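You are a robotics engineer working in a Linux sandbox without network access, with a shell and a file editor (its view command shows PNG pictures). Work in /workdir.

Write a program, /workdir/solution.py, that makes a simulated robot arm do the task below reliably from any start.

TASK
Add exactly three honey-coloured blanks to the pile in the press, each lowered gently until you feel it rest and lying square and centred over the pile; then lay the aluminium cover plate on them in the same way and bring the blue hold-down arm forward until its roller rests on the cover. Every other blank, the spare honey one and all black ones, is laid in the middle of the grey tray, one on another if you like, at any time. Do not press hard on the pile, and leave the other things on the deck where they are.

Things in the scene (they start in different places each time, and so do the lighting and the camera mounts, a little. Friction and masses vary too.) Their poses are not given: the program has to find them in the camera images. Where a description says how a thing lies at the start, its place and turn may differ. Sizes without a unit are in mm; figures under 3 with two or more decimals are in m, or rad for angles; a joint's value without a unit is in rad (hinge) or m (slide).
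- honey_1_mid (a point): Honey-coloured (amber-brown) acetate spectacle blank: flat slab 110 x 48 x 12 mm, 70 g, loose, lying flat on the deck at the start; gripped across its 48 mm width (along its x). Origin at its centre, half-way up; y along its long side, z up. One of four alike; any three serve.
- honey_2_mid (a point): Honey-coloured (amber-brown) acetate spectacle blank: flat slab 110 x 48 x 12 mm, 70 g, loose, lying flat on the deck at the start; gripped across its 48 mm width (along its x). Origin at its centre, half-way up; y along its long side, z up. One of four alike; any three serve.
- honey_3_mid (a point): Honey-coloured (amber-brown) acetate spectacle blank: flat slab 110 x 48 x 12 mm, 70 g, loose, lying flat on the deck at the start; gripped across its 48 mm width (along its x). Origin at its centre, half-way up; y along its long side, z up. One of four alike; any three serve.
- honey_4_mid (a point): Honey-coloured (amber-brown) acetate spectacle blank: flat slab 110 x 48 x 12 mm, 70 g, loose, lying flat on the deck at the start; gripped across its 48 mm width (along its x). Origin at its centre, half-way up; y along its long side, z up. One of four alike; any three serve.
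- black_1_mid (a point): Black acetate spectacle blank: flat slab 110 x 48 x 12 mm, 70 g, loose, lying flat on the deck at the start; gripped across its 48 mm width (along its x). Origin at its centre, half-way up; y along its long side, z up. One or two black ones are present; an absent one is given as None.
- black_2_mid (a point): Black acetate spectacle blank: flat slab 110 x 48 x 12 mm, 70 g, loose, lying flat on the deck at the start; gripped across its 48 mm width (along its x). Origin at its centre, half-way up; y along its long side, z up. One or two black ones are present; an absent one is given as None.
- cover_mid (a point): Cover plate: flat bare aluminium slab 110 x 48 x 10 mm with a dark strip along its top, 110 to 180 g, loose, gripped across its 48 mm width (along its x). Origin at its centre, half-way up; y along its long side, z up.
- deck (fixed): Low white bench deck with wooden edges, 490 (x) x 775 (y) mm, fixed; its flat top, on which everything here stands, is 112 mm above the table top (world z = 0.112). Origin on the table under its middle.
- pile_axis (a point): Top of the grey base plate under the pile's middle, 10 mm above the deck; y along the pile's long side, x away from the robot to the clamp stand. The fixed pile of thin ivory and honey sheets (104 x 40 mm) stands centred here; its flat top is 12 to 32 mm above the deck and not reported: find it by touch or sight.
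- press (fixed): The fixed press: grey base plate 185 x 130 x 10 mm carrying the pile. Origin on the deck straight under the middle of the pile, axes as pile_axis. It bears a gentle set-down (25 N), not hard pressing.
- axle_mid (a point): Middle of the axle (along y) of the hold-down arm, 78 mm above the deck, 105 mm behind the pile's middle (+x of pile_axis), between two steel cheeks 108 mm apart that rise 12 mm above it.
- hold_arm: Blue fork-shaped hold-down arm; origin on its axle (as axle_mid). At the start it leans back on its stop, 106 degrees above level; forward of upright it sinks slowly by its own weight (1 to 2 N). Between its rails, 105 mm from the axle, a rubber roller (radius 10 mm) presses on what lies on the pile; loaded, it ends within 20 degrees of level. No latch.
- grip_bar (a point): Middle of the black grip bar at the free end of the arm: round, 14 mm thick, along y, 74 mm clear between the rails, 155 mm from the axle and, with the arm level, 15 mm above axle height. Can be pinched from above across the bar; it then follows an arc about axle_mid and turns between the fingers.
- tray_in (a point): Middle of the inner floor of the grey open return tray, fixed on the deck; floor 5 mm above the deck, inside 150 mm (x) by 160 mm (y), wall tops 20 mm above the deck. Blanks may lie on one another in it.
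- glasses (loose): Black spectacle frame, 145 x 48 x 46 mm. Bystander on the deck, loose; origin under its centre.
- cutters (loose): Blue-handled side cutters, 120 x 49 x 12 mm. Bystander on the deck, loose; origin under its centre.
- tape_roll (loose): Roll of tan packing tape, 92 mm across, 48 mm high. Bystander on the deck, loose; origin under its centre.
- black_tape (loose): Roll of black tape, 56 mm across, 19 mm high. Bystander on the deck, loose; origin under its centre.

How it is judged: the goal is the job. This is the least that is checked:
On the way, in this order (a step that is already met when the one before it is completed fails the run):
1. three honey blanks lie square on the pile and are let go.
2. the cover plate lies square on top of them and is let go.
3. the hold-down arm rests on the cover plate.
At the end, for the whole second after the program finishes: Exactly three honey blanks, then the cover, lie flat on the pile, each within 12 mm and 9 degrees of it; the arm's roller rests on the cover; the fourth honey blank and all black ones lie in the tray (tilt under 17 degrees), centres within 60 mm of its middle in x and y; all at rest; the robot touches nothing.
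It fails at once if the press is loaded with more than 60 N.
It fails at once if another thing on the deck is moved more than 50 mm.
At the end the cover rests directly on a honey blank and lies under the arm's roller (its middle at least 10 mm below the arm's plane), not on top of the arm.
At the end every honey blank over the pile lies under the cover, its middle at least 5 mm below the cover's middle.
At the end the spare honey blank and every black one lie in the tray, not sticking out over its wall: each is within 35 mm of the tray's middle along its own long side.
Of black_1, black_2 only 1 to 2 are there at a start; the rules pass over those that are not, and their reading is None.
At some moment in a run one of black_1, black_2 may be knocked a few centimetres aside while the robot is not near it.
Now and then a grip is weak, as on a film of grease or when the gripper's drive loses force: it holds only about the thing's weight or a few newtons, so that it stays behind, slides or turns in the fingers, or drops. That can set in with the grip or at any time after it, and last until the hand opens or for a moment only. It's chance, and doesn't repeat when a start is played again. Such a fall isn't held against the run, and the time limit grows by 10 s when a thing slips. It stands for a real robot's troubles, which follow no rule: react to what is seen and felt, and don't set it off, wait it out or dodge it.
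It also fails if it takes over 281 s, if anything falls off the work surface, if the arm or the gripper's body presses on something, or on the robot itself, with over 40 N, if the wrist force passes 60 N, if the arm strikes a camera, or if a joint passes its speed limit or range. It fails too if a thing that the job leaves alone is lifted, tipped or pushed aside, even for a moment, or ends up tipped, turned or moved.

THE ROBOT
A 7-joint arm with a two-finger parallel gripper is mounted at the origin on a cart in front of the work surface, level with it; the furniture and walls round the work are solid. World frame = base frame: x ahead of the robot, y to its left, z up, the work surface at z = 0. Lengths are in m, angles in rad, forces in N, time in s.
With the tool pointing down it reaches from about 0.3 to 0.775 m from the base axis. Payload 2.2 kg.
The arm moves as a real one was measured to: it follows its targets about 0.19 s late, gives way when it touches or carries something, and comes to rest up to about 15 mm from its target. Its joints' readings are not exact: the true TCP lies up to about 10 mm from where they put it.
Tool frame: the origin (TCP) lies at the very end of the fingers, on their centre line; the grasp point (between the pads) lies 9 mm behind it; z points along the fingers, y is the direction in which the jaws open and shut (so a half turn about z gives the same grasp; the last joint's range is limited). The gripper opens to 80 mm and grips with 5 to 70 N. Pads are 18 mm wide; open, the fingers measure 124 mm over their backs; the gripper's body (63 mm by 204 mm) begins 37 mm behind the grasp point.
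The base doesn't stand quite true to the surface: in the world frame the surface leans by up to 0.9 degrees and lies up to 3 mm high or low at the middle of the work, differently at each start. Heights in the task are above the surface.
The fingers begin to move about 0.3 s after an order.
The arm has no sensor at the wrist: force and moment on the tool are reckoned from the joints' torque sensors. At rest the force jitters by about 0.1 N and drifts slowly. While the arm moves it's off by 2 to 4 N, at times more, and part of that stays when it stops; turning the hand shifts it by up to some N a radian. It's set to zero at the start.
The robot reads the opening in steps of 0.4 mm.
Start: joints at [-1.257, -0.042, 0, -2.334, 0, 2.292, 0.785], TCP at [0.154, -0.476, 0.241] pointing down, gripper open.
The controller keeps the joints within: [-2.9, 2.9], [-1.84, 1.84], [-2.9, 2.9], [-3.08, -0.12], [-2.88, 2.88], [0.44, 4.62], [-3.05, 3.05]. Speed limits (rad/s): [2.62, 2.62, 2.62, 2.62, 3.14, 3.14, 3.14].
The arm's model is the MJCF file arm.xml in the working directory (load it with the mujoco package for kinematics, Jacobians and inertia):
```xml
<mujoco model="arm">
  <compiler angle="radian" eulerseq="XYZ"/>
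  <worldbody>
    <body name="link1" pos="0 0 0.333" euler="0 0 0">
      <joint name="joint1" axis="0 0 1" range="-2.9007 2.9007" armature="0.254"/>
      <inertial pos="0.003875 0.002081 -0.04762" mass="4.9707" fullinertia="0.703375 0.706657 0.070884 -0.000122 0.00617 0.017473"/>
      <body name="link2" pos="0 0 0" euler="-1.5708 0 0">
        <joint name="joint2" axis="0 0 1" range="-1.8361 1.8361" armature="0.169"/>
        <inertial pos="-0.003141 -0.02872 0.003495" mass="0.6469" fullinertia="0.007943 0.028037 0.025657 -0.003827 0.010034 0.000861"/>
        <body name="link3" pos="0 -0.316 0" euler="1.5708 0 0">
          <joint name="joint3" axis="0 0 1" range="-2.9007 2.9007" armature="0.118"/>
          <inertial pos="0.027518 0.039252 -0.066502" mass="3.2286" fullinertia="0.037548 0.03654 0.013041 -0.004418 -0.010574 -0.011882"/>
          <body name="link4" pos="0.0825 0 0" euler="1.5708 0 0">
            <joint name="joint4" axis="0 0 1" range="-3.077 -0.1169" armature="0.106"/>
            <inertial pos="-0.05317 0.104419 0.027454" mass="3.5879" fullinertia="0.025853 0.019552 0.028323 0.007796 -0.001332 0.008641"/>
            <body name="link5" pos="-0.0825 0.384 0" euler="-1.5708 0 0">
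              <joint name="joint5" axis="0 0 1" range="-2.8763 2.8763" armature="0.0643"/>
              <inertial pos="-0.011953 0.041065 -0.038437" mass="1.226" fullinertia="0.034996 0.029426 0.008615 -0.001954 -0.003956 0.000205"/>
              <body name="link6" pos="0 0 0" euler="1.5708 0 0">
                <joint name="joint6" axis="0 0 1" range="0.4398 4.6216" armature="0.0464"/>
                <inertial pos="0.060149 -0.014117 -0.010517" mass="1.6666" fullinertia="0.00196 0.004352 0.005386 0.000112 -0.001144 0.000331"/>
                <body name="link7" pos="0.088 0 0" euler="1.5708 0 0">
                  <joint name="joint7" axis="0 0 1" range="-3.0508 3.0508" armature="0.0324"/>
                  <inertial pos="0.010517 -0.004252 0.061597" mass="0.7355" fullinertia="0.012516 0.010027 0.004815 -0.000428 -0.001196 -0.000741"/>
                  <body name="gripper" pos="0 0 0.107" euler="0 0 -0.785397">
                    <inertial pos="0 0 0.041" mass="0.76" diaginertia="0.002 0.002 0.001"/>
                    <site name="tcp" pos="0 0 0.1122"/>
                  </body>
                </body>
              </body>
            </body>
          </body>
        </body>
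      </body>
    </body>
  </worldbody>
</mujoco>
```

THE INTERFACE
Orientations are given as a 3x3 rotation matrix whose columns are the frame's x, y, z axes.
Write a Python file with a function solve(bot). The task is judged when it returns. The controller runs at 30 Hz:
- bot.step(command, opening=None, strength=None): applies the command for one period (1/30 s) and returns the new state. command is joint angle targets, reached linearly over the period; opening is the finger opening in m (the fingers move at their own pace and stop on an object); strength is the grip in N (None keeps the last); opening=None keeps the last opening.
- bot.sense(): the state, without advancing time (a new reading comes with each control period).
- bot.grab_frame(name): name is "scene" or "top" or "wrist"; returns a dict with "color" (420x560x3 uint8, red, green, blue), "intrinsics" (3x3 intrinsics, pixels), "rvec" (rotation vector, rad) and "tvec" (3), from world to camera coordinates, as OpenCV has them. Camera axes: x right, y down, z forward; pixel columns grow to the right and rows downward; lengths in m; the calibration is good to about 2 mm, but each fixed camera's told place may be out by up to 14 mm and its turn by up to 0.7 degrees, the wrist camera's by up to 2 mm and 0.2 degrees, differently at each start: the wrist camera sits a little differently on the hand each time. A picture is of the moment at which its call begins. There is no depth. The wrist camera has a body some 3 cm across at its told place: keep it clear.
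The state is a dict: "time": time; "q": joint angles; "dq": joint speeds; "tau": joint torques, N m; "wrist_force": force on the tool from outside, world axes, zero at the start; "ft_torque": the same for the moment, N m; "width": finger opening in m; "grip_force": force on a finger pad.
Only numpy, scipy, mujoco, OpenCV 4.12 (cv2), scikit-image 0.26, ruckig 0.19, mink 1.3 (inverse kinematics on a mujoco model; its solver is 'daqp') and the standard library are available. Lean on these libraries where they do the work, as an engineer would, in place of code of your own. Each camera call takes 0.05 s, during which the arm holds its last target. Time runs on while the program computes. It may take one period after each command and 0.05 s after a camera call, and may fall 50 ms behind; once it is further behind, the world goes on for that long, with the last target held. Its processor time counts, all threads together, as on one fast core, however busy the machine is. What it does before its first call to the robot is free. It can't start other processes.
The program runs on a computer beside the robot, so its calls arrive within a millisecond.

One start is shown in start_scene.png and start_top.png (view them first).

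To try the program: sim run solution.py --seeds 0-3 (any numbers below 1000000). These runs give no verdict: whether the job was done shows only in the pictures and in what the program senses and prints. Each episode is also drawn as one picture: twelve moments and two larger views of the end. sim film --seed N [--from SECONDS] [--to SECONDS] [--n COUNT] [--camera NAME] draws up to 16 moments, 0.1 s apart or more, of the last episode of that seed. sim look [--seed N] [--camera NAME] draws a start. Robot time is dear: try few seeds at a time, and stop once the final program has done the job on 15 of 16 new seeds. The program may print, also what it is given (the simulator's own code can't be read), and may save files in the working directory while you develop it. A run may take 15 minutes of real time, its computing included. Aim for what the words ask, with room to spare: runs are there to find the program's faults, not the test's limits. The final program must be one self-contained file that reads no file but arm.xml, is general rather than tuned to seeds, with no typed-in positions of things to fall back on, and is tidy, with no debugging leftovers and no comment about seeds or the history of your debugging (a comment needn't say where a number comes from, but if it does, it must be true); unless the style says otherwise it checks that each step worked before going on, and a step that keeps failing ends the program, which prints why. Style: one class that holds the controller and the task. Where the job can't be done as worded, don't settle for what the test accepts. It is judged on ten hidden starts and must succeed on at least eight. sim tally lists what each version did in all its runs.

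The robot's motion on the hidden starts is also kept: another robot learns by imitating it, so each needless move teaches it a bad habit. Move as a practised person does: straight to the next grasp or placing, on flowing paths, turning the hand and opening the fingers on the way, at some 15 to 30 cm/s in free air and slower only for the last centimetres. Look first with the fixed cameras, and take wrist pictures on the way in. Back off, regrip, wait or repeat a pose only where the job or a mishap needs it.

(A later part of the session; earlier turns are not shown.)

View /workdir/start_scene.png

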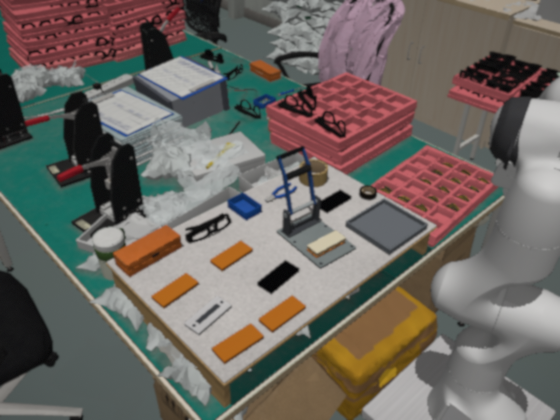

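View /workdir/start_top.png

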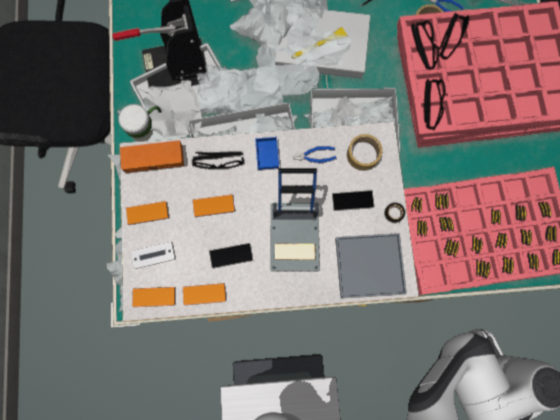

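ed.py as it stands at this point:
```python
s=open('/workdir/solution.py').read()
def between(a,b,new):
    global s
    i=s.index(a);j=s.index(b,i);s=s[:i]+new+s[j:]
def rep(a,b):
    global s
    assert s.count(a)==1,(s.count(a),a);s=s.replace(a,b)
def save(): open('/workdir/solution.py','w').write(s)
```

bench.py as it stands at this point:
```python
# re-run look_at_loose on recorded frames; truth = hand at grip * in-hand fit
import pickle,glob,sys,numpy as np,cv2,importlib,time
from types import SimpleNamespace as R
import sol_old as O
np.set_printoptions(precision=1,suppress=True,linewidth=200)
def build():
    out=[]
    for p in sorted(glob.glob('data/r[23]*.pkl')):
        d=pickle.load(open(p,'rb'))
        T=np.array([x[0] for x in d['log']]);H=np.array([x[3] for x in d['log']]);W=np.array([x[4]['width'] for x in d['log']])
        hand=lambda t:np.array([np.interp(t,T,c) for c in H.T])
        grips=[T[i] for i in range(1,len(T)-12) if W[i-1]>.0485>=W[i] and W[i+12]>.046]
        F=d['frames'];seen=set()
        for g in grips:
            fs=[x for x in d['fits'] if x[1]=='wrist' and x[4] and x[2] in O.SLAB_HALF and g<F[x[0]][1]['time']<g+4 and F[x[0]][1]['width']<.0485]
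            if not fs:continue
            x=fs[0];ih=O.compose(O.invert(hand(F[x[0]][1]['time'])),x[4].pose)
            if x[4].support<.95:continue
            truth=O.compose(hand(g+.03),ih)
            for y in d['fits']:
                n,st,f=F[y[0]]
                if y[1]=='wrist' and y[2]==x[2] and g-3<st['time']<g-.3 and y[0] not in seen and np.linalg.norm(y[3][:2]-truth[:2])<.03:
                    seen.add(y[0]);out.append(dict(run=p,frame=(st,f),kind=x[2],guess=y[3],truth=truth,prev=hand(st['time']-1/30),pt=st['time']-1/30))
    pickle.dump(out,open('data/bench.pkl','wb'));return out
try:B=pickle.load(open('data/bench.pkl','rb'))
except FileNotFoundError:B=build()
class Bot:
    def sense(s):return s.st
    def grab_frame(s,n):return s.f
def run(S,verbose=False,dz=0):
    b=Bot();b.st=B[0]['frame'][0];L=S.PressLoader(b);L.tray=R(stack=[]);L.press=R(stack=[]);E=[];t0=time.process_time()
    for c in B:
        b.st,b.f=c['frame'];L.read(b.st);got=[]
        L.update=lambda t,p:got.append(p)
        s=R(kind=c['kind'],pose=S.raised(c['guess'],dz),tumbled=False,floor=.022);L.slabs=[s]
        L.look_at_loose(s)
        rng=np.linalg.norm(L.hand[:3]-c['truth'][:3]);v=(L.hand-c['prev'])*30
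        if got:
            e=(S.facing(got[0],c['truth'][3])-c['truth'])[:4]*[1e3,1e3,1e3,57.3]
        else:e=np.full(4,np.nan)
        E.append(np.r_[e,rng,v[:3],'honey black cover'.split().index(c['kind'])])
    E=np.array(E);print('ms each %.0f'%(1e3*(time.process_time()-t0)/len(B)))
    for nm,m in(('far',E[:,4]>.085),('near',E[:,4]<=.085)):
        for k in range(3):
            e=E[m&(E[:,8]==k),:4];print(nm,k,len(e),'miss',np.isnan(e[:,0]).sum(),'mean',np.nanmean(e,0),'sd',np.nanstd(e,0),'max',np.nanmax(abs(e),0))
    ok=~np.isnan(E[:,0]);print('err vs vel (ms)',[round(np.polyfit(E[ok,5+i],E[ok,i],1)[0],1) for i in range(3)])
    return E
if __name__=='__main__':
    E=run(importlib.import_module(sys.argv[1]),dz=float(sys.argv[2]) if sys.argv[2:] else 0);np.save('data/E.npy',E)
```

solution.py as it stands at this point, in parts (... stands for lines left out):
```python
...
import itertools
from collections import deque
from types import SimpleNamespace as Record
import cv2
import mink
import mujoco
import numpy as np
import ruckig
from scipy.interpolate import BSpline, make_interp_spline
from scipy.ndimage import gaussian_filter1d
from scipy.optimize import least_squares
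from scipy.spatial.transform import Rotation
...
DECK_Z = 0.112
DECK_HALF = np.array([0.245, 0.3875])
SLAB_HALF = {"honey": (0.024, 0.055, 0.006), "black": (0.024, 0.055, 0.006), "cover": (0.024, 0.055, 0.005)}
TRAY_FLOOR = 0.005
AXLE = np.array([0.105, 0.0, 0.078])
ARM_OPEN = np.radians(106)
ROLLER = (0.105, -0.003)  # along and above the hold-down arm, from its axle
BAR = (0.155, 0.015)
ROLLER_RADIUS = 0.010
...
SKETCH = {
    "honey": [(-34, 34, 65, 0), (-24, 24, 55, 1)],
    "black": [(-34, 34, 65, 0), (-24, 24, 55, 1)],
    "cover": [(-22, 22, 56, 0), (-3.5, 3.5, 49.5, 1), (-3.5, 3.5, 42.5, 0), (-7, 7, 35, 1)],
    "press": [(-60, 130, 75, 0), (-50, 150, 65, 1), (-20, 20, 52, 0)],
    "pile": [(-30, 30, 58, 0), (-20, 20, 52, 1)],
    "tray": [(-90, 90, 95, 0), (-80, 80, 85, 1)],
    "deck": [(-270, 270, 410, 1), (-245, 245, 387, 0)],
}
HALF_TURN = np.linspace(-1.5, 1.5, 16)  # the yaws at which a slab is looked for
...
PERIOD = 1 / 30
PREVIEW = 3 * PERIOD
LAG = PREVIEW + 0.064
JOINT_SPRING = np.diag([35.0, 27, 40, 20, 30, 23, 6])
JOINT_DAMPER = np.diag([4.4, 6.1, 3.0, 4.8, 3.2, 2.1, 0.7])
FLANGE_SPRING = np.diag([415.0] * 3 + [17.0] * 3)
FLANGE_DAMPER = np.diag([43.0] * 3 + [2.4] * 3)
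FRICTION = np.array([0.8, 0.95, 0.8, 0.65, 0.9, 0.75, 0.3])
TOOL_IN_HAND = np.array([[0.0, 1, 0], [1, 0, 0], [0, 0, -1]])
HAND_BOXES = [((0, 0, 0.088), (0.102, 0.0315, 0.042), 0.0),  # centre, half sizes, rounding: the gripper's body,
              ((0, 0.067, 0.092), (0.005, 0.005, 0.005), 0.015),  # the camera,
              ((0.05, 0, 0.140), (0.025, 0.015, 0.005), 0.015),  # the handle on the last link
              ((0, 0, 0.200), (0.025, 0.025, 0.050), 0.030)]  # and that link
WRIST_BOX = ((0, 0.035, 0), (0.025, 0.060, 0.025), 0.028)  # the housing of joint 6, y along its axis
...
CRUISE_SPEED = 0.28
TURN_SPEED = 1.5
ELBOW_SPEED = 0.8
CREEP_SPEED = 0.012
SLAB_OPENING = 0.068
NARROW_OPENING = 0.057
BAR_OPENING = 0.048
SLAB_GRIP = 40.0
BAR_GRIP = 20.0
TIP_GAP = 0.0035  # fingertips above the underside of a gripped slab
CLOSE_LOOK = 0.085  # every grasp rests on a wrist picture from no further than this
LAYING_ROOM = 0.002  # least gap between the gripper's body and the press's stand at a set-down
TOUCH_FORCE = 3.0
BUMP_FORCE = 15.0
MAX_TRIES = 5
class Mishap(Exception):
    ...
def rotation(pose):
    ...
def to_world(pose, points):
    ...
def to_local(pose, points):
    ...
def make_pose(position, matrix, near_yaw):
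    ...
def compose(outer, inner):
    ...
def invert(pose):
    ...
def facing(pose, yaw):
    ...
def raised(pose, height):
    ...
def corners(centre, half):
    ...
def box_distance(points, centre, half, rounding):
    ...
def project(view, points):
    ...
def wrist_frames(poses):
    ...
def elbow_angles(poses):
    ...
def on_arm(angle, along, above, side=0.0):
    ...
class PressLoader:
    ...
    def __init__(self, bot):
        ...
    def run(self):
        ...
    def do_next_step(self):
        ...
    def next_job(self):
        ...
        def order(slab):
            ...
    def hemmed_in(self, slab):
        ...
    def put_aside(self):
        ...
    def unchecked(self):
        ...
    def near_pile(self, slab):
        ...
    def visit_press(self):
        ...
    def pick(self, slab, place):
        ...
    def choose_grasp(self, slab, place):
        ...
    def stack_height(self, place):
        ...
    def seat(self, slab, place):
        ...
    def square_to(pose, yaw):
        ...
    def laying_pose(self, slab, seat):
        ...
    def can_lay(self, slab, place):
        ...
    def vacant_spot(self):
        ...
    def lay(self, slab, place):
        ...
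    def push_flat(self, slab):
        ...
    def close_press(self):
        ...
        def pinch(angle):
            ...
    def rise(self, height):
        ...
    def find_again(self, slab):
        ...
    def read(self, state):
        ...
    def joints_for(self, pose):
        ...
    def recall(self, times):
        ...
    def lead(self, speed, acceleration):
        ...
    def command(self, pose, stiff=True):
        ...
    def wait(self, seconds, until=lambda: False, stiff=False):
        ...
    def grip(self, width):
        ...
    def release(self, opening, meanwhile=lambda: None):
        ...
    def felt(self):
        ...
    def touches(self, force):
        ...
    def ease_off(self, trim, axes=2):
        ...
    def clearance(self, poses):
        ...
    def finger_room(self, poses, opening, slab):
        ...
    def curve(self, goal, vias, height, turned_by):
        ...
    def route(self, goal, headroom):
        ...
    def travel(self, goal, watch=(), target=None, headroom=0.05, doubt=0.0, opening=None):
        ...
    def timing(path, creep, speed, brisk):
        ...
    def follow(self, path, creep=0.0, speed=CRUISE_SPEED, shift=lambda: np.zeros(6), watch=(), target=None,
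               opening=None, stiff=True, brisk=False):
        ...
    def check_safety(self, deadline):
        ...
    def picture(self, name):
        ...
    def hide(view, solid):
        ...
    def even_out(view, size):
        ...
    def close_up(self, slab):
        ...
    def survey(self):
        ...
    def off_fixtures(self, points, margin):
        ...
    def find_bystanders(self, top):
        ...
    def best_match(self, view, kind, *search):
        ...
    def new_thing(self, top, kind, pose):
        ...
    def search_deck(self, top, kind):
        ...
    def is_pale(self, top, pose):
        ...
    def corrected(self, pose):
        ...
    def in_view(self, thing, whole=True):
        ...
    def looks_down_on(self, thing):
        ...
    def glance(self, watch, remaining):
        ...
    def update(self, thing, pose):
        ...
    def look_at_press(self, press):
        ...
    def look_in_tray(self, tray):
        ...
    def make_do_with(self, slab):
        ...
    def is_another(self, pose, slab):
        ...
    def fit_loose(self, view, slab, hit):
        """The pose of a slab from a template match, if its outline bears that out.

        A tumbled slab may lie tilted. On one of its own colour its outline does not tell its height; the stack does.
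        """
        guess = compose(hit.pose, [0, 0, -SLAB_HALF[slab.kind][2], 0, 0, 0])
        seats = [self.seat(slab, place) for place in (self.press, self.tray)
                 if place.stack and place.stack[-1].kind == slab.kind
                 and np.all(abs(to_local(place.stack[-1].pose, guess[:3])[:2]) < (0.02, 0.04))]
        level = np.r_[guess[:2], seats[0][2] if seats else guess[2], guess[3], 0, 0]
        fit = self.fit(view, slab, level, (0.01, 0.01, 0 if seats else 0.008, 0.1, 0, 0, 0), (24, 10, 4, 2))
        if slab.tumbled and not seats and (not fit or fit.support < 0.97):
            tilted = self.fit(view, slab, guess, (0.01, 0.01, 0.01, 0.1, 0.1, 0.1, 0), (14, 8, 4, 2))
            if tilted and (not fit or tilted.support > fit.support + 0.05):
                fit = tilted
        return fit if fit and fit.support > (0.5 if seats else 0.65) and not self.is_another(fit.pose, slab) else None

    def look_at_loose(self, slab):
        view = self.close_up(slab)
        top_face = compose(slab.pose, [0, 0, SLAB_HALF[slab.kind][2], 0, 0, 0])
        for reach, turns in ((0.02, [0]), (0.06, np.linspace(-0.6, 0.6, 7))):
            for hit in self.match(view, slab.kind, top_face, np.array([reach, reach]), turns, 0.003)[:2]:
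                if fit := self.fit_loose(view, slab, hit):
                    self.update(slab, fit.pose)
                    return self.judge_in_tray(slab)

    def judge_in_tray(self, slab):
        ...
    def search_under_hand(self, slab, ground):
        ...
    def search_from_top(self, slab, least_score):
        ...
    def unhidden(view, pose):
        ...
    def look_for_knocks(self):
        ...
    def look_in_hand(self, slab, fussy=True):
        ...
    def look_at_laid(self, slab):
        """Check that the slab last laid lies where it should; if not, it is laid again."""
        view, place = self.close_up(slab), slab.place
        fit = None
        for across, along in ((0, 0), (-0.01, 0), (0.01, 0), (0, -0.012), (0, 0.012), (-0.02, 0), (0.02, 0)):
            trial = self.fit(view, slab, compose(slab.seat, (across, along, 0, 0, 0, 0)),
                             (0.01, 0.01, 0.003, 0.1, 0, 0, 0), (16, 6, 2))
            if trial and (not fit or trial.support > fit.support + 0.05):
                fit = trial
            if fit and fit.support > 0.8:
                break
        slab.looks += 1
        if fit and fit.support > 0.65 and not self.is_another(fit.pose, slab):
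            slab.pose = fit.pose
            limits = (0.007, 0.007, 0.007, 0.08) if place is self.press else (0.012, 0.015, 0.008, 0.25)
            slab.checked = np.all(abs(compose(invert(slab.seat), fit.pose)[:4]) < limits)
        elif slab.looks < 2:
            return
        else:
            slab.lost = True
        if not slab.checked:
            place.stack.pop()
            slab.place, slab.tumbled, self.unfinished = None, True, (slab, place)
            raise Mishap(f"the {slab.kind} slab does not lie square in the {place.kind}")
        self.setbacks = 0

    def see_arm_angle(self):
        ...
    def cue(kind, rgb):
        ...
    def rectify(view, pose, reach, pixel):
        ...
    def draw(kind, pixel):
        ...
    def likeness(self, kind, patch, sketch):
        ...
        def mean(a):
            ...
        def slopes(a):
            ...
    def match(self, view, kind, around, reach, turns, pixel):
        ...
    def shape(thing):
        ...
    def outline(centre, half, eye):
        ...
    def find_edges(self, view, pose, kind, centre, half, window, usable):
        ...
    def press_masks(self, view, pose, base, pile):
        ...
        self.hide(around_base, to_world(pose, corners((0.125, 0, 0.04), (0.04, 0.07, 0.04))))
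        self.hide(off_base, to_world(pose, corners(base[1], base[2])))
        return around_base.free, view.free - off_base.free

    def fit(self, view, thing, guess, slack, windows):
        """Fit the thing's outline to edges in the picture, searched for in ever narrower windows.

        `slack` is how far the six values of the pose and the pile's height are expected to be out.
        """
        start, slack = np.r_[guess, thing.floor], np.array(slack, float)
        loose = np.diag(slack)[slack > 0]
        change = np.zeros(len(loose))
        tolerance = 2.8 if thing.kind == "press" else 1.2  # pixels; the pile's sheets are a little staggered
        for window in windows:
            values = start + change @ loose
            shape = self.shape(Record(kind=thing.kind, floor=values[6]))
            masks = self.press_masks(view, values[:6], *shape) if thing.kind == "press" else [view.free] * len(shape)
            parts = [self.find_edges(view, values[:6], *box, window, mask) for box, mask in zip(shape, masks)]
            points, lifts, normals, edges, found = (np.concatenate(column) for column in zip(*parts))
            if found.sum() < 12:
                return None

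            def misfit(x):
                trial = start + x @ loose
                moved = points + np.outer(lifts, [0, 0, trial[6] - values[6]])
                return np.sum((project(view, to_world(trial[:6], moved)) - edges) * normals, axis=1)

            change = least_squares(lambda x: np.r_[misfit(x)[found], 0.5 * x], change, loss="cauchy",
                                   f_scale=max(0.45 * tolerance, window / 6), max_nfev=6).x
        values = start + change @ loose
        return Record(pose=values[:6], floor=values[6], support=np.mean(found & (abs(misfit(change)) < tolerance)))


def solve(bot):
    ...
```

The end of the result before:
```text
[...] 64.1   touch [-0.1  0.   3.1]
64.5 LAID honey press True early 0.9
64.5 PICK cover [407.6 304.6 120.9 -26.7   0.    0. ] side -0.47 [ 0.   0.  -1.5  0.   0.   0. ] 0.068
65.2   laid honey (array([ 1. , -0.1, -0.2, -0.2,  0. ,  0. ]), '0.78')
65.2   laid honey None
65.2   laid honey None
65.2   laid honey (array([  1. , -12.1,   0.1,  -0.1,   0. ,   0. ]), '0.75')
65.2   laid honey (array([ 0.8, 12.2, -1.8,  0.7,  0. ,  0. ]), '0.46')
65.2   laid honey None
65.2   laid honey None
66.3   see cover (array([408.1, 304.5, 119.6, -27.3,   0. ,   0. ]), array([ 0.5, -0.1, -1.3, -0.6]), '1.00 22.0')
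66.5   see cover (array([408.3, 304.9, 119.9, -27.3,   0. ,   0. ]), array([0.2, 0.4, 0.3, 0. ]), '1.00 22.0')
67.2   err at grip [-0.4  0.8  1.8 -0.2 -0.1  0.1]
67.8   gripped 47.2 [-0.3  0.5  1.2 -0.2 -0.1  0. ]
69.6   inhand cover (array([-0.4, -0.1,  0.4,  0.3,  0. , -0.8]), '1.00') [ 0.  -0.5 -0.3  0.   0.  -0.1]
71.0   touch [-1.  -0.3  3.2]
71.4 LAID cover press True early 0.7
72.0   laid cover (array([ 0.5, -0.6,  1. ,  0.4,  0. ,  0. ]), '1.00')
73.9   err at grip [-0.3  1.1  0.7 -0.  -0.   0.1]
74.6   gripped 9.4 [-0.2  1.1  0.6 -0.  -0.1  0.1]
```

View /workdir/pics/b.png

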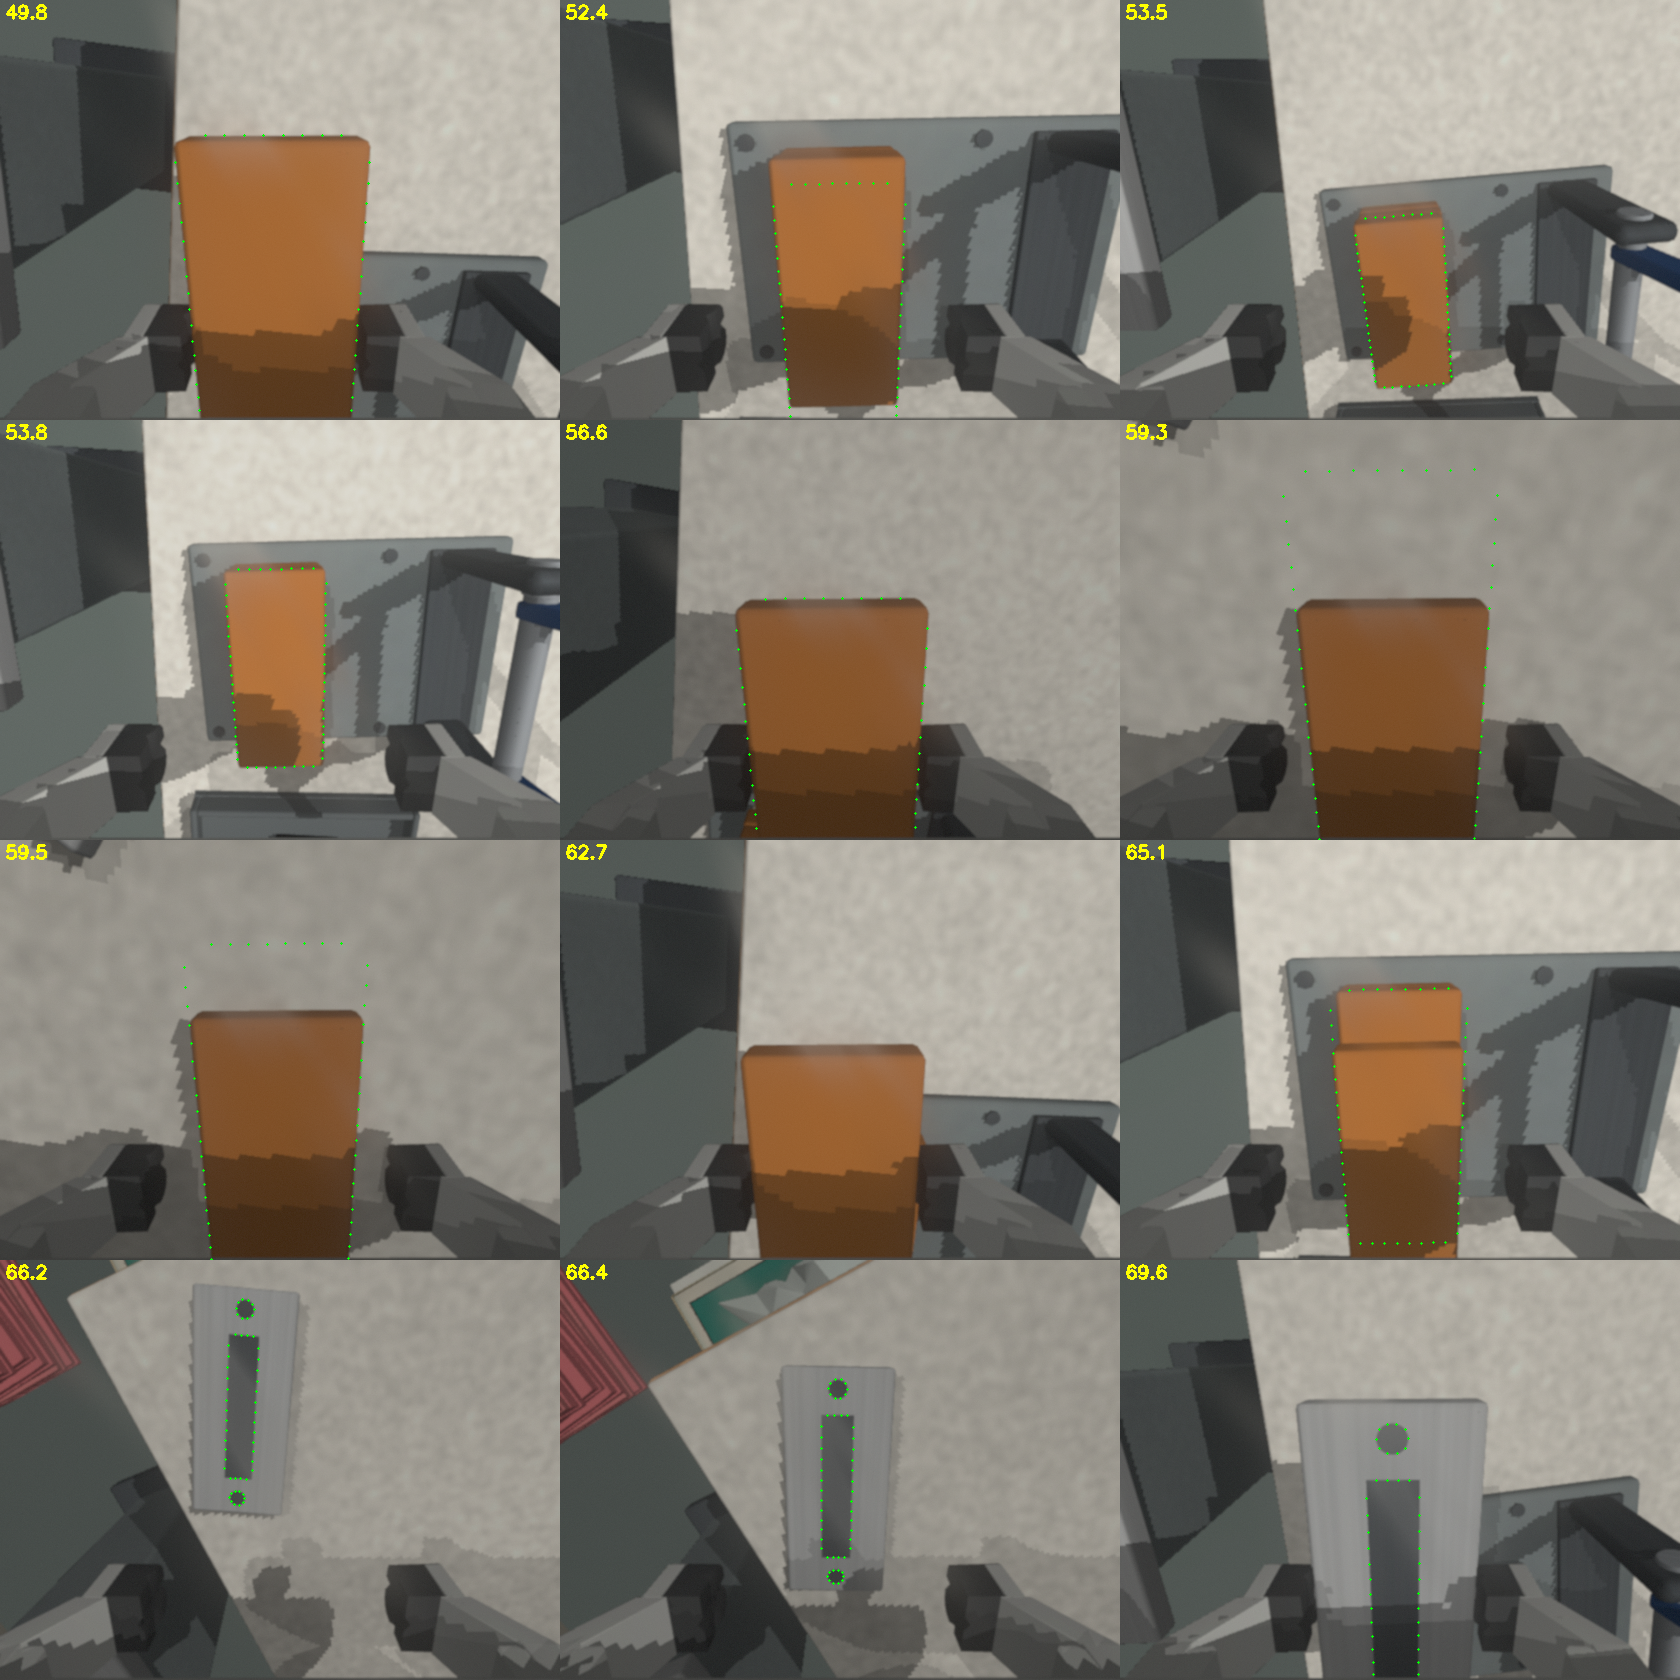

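```bash
cd /workdir && cat > e.py <<'EOF'
from ed import *
rep("""        values = start + change @ loose
        return Record(pose=values[:6], floor=values[6], support=np.mean(found & (abs(misfit(change)) < tolerance)))
""","""        values, misses = start + change @ loose, np.where(found, abs(misfit(change)), np.inf)
        lengthwise = points[:, 1] * np.sign(to_local(values[:6], view.eye)[1])
        ends = [misses[side * lengthwise > 0.99 * shape[0][2][1]] for side in (-1, 1)]
        return Record(pose=values[:6], floor=values[6], support=np.mean(misses < tolerance),
                      ends=[np.median(end) < 3 for end in ends if len(end) > 2])
""")
rep("""        `slack` is how far the six values of the pose and the pile's height are expected to be out.
""","""        `slack` is how far the six values of the pose and the pile's height are expected to be out.
        `support` is the share of the outline that lies on edges; `ends` tells the same of each end in sight,
        the far one first. Without an end, a slab's place along its length is unknown.
""")
rep("""        return fit if fit and fit.support > (0.5 if seats else 0.65) and not self.is_another(fit.pose, slab) else None
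""","""        sound = fit and fit.support > (0.5 if seats else 0.65) and any(fit.ends)
        return fit if sound and not self.is_another(fit.pose, slab) else None
""")
rep("""            for hit in self.match(view, slab.kind, top_face, np.array([reach, reach]), turns, 0.003)[:2]:
                if fit""","""            hits = self.match(view, slab.kind, top_face, np.array([reach, reach]), turns, 0.003)
            for hit in hits[:2] + [Record(pose=top_face)]:
                if fit""")
rep("""            if trial and (not fit or trial.support > fit.support + 0.05):
                fit = trial
            if fit and fit.support > 0.8:
""","""            if trial and any(trial.ends[:1]) and (not fit or trial.support > fit.support + 0.05):
                fit = trial
            if fit and fit.support > 0.7:
""")
rep("if fit and fit.support > 0.65 and not self.is_another(fit.pose, slab):\n            slab.pose","if fit and fit.support > 0.6 and not self.is_another(fit.pose, slab):\n            slab.pose")
save()
EOF
python e.py; python bench.py solution; cat > b10.py <<'EOF'
import pickle,glob,numpy as np,solution as S
from types import SimpleNamespace as R
np.set_printoptions(precision=1,suppress=True,linewidth=220)
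class Bot:
    def sense(s):return s.st
    def grab_frame(s,n):return s.f
N=0;SU=[]
for p in sorted(glob.glob('data/r[23]*.pkl')):
    d=pickle.load(open(p,'rb'));F=d['frames']
    if not d['log']:continue
    T=np.array([x[0] for x in d['log']]);W=np.array([x[4]['width'] for x in d['log']])
    rel=[T[i] for i in range(13,len(T)) if W[i-1]<.0485<=W[i] and W[i-12]>.046 and W[i-12]<.0485];seats=[]
    for t in rel:
        fs=[x for x in d['fits'] if x[1]=='wrist' and x[2] in S.SLAB_HALF and t<F[x[0]][1]['time']<t+1.1 and F[x[0]][1]['width']>.053]
        if not fs:continue
        x=fs[0];b=Bot();_,b.st,b.f=F[x[0]];L=S.PressLoader(b)
        if np.linalg.norm(L.hand[:2]-x[3][:2])>.08:continue
        s=R(kind=x[2],pose=x[3],seat=x[3],floor=.02,looks=0,checked=False,lost=False)
        seats=[o for o in seats if not(np.linalg.norm(o.pose[:2]-s.pose[:2])<.03 and o.pose[2]>s.pose[2]-.007)]
        L.press=R(kind='press',stack=[o for o in seats if np.linalg.norm(o.pose[:2]-s.pose[:2])<.03]+[s]);L.tray=R(stack=[]);s.place=L.press;L.slabs=list(L.press.stack);n=len(L.slabs)
        tr=[];f0=L.fit
        def fit(*a):
            r=f0(*a);tr.append(r);return r
        L.fit=fit
        try:L.look_at_laid(s);out='ok' if s.checked else 'again'
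        except S.Mishap:out='ALARM'
        N+=1
        if out!='ok' or len(tr)>1:print(p[5:],'%.1f'%b.st['time'],s.kind,n,out,S.compose(S.invert(s.seat),s.pose)[:3]*1e3,[r and('%.2f'%r.support,[int(e) for e in r.ends]) for r in tr][:5])
        s.pose=s.seat;seats.append(s)
print(N)
EOF
python b10.py
```

```text
r24687769.pkl 47.1 honey 3 again [0. 0. 0.] [('0.93', []), None, None, ('0.92', []), ('0.79', [0, 1])]
r24885807.pkl 31.4 honey 2 ALARM [1.4 9.7 0.4] [('1.00', []), None, None, ('1.00', []), ('0.92', [1])]
r24898308.pkl 10.2 black 1 again [ 0. -0.  0.] [('0.86', [0, 1]), ('0.23', [1, 1]), ('0.32', [1, 1]), ('0.78', [0]), ('0.64', [0, 0])]
r24904168.pkl 47.4 honey 3 again [ 0. -0.  0.] [('0.95', []), None, None, ('1.00', []), ('0.92', [])]
r25886564.pkl 48.0 honey 1 again [0. 0. 0.] [('0.84', [0, 1]), ('0.21', [1, 1]), ('0.25', [1, 1]), ('0.69', [0]), ('0.61', [0, 0])]
r25890177.pkl 46.1 honey 1 again [0. 0. 0.] [('0.86', [0, 1]), ('0.21', [1, 1]), ('0.25', [1, 1]), ('0.68', [0, 0]), ('0.62', [0, 0])]
r25892709.pkl 63.8 black 2 ALARM [10.2  3.6 12.5] [('0.14', [0, 1]), ('0.21', [1, 1]), ('0.77', [0, 1]), ('0.12', [1, 0]), ('0.20', [1, 1])]
r26378945.pkl 20.3 honey 1 ok [-6.4  3.   0. ] [None, ('0.66', [1]), ('0.66', [1]), None, None]
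r26378945.pkl 28.5 honey 2 again [0. 0. 0.] [('0.75', [0, 1]), ('0.21', [1, 1]), ('0.34', [1, 1]), ('0.73', [0]), ('0.57', [0, 0])]
r26378945.pkl 36.4 honey 1 ok [ 2.   0.8 -0. ] [('0.80', [0, 1]), ('0.21', [1, 1]), ('0.61', [1, 1]), ('0.69', [0, 0]), ('0.62', [0, 0])]
r26378945.pkl 60.5 honey 2 ALARM [-13.4   1.8   0.4] [('0.62', [1]), ('0.74', [1, 1])]
r26922118.pkl 27.7 honey 1 ok [1.7 1.2 2.6] [('0.75', [0, 1]), ('0.20', [1, 1]), ('0.71', [1, 1])]
r26966405.pkl 10.0 black 1 ALARM [ 1.1 -1.6 10.1] [('1.00', [1, 1])]
r27892814.pkl 24.5 honey 1 ok [ 1.1 -1.5  1.4] [('0.86', [0, 1]), ('0.86', [1, 1])]
r28021613.pkl 17.2 honey 1 ALARM [ -0.5  -2.6 -10.5] [('0.86', [0, 1]), ('0.60', [1]), None, ('0.80', [0]), ('0.80', [1, 0])]
r28100485.pkl 30.4 honey 2 ALARM [ 0.2  0.3 -9.1] [('0.82', [1])]
r28281203.pkl 26.8 honey 2 ALARM [  0.9  -0.3 -11.9] [('0.97', [1])]
r28310450.pkl 16.9 honey 1 ALARM [ -0.7  -2.9 -11.1] [('0.88', [0, 1]), ('0.67', [1]), None, ('0.80', [0]), ('0.79', [1, 0])]
r28630988.pkl 26.4 honey 2 ALARM [ 1.4  1.2 -9.6] [('0.85', [1])]
r28744696.pkl 30.9 honey 1 again [0. 0. 0.] [('0.86', [0, 1]), ('0.21', [1, 1]), ('0.22', [1, 1]), ('0.73', [0]), ('0.59', [0, 0])]
r28996925.pkl 29.9 honey 1 ALARM [7.5 0.1 4.3] [('0.89', [1, 1])]
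r29185853.pkl 61.8 honey 3 ALARM [-4.3  9.1  8.7] [('0.77', [1, 0])]
r29870777.pkl 12.8 black 1 ALARM [-1.6 11.7 -1.8] [('0.56', [1]), None, ('0.52', [1]), ('0.38', [0]), ('0.62', [1, 1])]
r29870777.pkl 21.8 black 1 ALARM [  0.7   0.5 -12.2] [('1.00', [1, 1])]
r29870777.pkl 41.7 honey 2 again [0. 0. 0.] [('0.82', [0, 1]), ('0.26', [1, 1]), ('0.29', [1, 1]), ('0.79', [0]), ('0.64', [0, 0])]
r30911587.pkl 59.3 honey 1 again [0. 0. 0.] [('0.56', [0]), None, None, ('0.67', [0]), ('0.50', [0])]
r30911587.pkl 65.1 honey 3 again [-0.  0.  0.] [('0.78', []), None, None, ('0.75', []), ('0.45', [0])]
229
Traceback (most recent call last):
  File "/workdir/bench.py", line 49, in <module>
    E=run(importlib.import_module(sys.argv[1]),dz=float(sys.argv[2]) if sys.argv[2:] else 0);np.save('data/E.npy',E)
  File "/workdir/bench.py", line 36, in run
    L.look_at_loose(s)
    ~~~~~~~~~~~~~~~^^^
  File "/workdir/solution.py", line 999, in look_at_loose
    return self.judge_in_tray(slab)
           ~~~~~~~~~~~~~~~~~~^^^^^^
  File "/workdir/solution.py", line 1003, in judge_in_tray
    across, along, _, yaw, roll, lean = compose(invert(self.tray.pose), self.square_to(slab.pose, 0.0))
                                                       ^^^^^^^^^^^^^^
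AttributeError: 'types.SimpleNamespace' object has no attribute 'pose'
```

```bash
cd /workdir && cat > b11.py <<'EOF'
import pickle,numpy as np,cv2,solution as S
from types import SimpleNamespace as R
class Bot:
    def sense(s):return s.st
    def grab_frame(s,n):return s.f
ims=[]
for p,t in(('24898308',10.2),('25886564',48.0),('25890177',46.1),('28744696',30.9),('29870777',41.7),('26378945',28.5),('24687769',47.1),('24904168',47.4),('24885807',31.4)):
    d=pickle.load(open('data/r%s.pkl'%p,'rb'));F=d['frames'];x=[x for x in d['fits'] if x[1]=='wrist' and abs(F[x[0]][1]['time']-t)<.08][0]
    b=Bot();_,b.st,b.f=F[x[0]];L=S.PressLoader(b);v=L.picture('wrist');th=R(kind=x[2],floor=.02);r=L.fit(v,th,x[3],(0.01, 0.01, 0.003, 0.1, 0, 0, 0), (16, 6, 2))
    im=v.color.copy();pts,_,_,e,f=L.find_edges(v,r.pose,*L.shape(th)[0],2,v.free)
    for q in S.project(v,S.to_world(r.pose,pts)):cv2.circle(im,tuple(np.round(q).astype(int)),1,(0,255,0),-1)
    for q,ff in zip(e,f):cv2.circle(im,tuple(np.round(q).astype(int)),1,(255,0,0) if ff else (0,0,255),-1)
    ims.append(im)
cv2.imwrite('pics/b.png',np.vstack([np.hstack(ims[i:i+3]) for i in range(0,len(ims),3)])[:,:,::-1])
EOF
python b11.py
```

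View /workdir/pics/b.png

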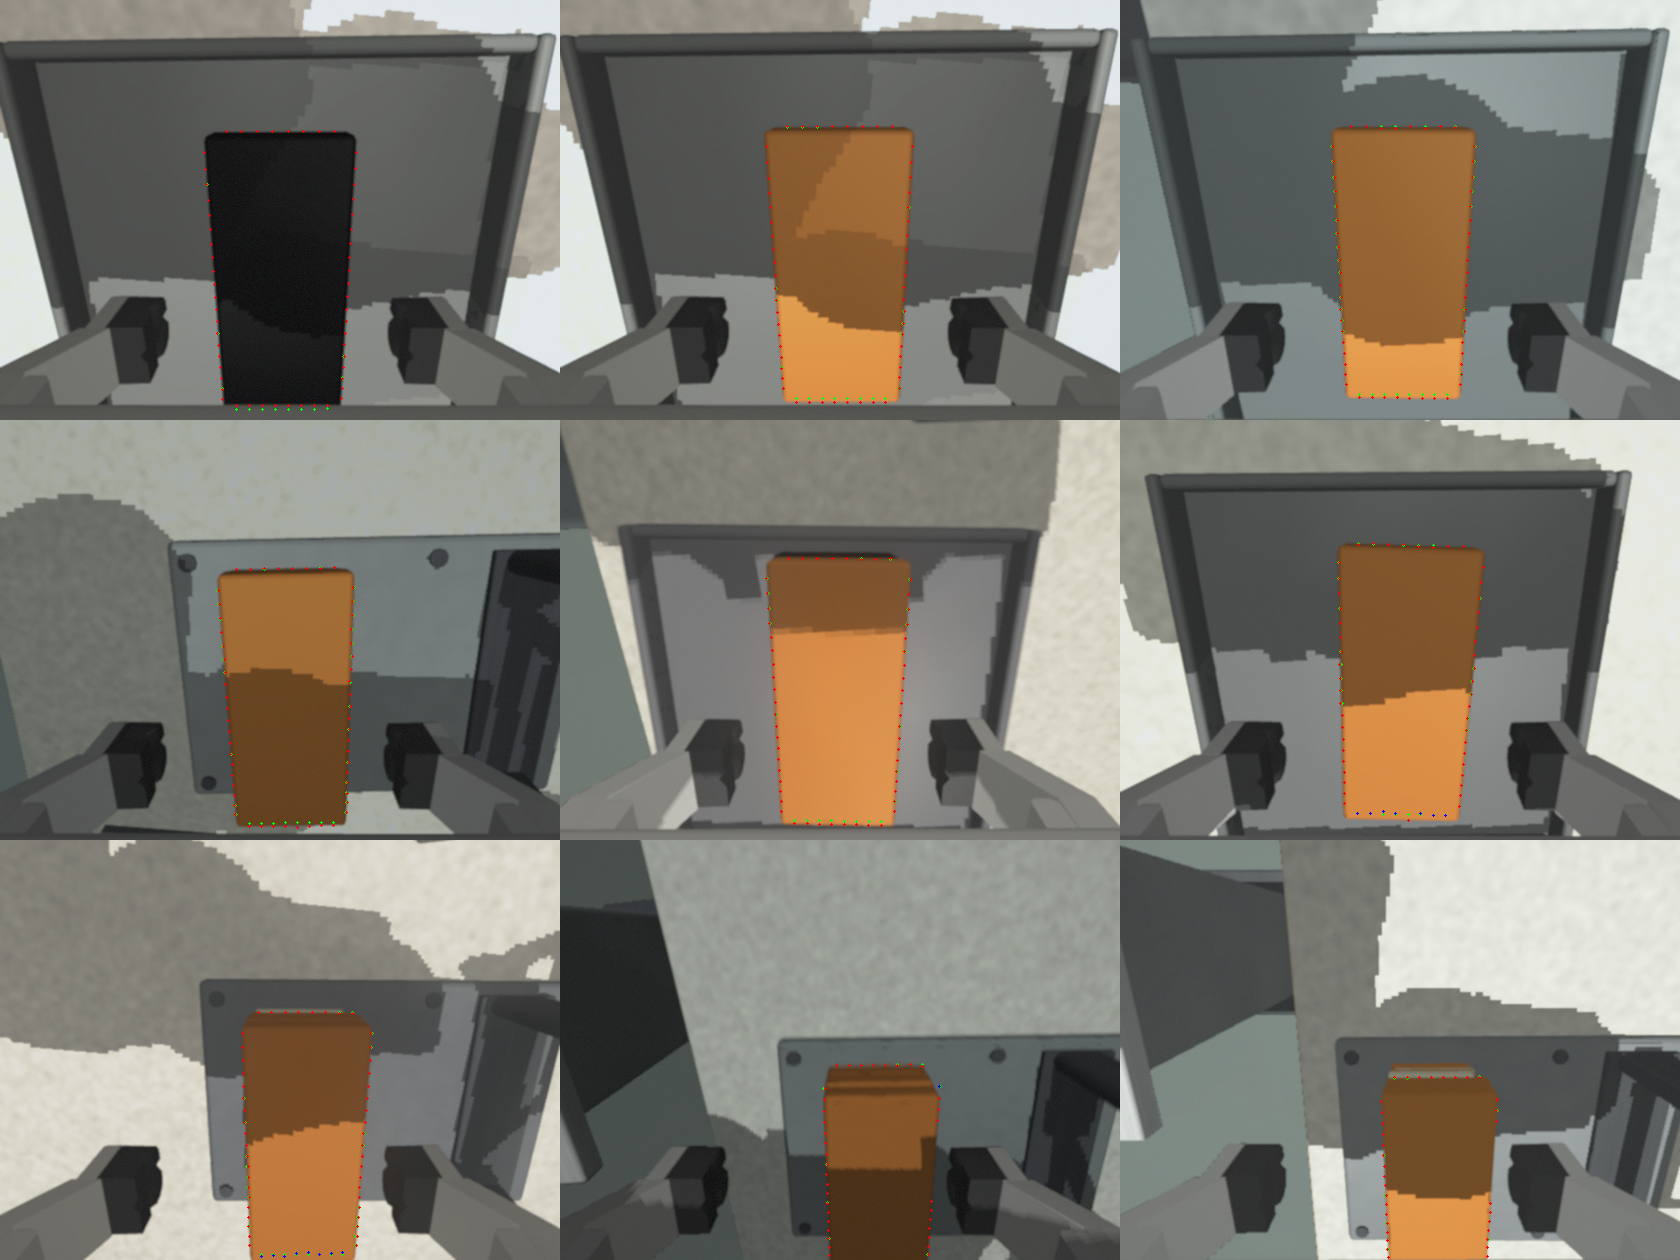

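```bash
cd /workdir && cat > e.py <<'EOF'
from ed import *
rep("np.median(end) < 3 for","np.median(end) < 6 for")
rep("(0.01, 0.01, 0.003, 0.1, 0, 0, 0), (16, 6, 2))","(0.01, 0.01, 0.003, 0.1, 0, 0, 0), (16, 6, 6))")
rep("if trial and any(trial.ends[:1]) and","if trial and all(trial.ends[:1]) and")
save()
s=open('bench.py').read().replace("L.update=lambda t,p:got.append(p)","L.update=lambda t,p:got.append(p);L.judge_in_tray=lambda s:0")
open('bench.py','w').write(s)
EOF
python e.py; python bench.py solution; python b10.py; sed -n '/def look_at_laid/,/def see_arm/p' solution.py; python - <<'EOF'
import pickle,numpy as np,cv2,solution as S
from types import SimpleNamespace as R
class Bot:
    def sense(s):return s.st
    def grab_frame(s,n):return s.f
d=pickle.load(open('data/r30911587.pkl','rb'));F=d['frames'];ims=[]
for t in(52.4,65.1):
    x=[x for x in d['fits'] if x[1]=='wrist' and abs(F[x[0]][1]['time']-t)<.08][0]
    b=Bot();_,b.st,b.f=F[x[0]];L=S.PressLoader(b);s=R(kind='honey',pose=x[3]);L.tray=R(stack=[]);L.press=R(stack=[R(kind='honey',pose=S.raised(x[3],-z)) for z in(.012,.024)])
    v=L.close_up(s);im=(v.color*(0.5+.5*v.free[...,None])).astype(np.uint8)
    for q in S.project(v,S.to_world(x[3],L.outline(*L.shape(s)[0][1:],S.to_local(x[3],v.eye))[0])):cv2.circle(im,tuple(np.round(q).astype(int)),1,(0,255,0),-1)
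    ims.append(im)
cv2.imwrite('pics/b.png',np.hstack(ims)[:,:,::-1])
EOF
```

View /workdir/pics/b.png

```text
ms each 22
far 0 132 miss 1 mean [ 0.1 -0.7  0.5  0.2] sd [0.9 1.  2.3 0.3] max [ 3.4  3.  10.3  1.2]
far 1 53 miss 0 mean [-0.3 -0.9  0.3  0.1] sd [0.8 0.9 1.1 0.2] max [2.3 2.6 5.6 0.6]
far 2 37 miss 0 mean [-0.  -0.7  0.4 -0. ] sd [0.5 0.9 1.1 0.2] max [1.1 2.2 3.5 0.4]
near 0 85 miss 0 mean [-0.4 -0.8  0.7  0.1] sd [0.7 0.7 1.9 0.2] max [ 2.9  2.7 13.4  1.1]
near 1 46 miss 0 mean [-0.3 -0.7  0.3  0.1] sd [0.6 0.6 1.5 0.2] max [1.6 2.2 6.4 0.4]
near 2 31 miss 0 mean [ 0.2 -0.6  0.4 -0.1] sd [0.4 0.4 1.  0.1] max [1.1 1.3 2.4 0.4]
err vs vel (ms) [np.float64(-0.2), np.float64(2.2), np.float64(1.0)]
r25892709.pkl 63.8 black 2 ALARM [10.2  3.1 12. ] [('0.18', [0, 1]), ('0.21', [1, 1]), ('0.75', [0, 1]), ('0.27', [1, 0]), ('0.39', [1, 1])]
r26378945.pkl 20.3 honey 1 ok [-6.4  3.   0. ] [None, ('0.66', [1]), ('0.66', [1]), None, None]
r26378945.pkl 60.5 honey 2 ALARM [-13.4   1.8   0.4] [('0.62', [1]), ('0.74', [1, 1])]
r26966405.pkl 10.0 black 1 ALARM [ 1.1 -1.6 10.1] [('1.00', [1, 1])]
r28021613.pkl 17.2 honey 1 ALARM [-0.7 -0.9 -9.8] [('0.89', [1, 1])]
r28100485.pkl 30.4 honey 2 ALARM [ -0.    0.6 -10.6] [('0.90', [1])]
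r28281203.pkl 26.8 honey 2 ALARM [  0.9  -0.3 -11.9] [('0.97', [1])]
r28310450.pkl 16.9 honey 1 ALARM [ -0.6  -0.7 -10.2] [('0.88', [1, 1])]
r28630988.pkl 26.4 honey 2 ALARM [  1.3   1.1 -10.1] [('0.85', [1])]
r28996925.pkl 29.9 honey 1 ALARM [ 7.6 -0.2  3.9] [('0.96', [1, 1])]
r29185853.pkl 61.8 honey 3 ALARM [-4.3  9.2  8.8] [('0.77', [1, 0])]
r29870777.pkl 12.8 black 1 ALARM [-1.5 11.7 -1.9] [('0.56', [1]), None, ('0.52', [1]), ('0.38', [0]), ('0.62', [1, 1])]
r29870777.pkl 21.8 black 1 ALARM [  0.7   0.5 -12.1] [('1.00', [1, 1])]
r30911587.pkl 59.3 honey 1 again [0. 0. 0.] [('0.56', [0]), None, None, ('0.67', [0]), ('0.50', [0])]
229
    def look_at_laid(self, slab):
        """Check that the slab last laid lies where it should; if not, it is laid again."""
        view, place = self.close_up(slab), slab.place
        fit = None
        for across, along in ((0, 0), (-0.01, 0), (0.01, 0), (0, -0.012), (0, 0.012), (-0.02, 0), (0.02, 0)):
            trial = self.fit(view, slab, compose(slab.seat, (across, along, 0, 0, 0, 0)),
                             (0.01, 0.01, 0.003, 0.1, 0, 0, 0), (16, 6, 6))
            if trial and all(trial.ends[:1]) and (not fit or trial.support > fit.support + 0.05):
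                fit = trial
            if fit and fit.support > 0.7:
                break
        slab.looks += 1
        if fit and fit.support > 0.6 and not self.is_another(fit.pose, slab):
            slab.pose = fit.pose
            limits = (0.007, 0.007, 0.007, 0.08) if place is self.press else (0.012, 0.015, 0.008, 0.25)
            slab.checked = np.all(abs(compose(invert(slab.seat), fit.pose)[:4]) < limits)
        elif slab.looks < 2:
            return
        else:
            slab.lost = True
        if not slab.checked:
            place.stack.pop()
            slab.place, slab.tumbled, self.unfinished = None, True, (slab, place)
            raise Mishap(f"the {slab.kind} slab does not lie square in the {place.kind}")
        self.setbacks = 0

    def see_arm_angle(self):
```

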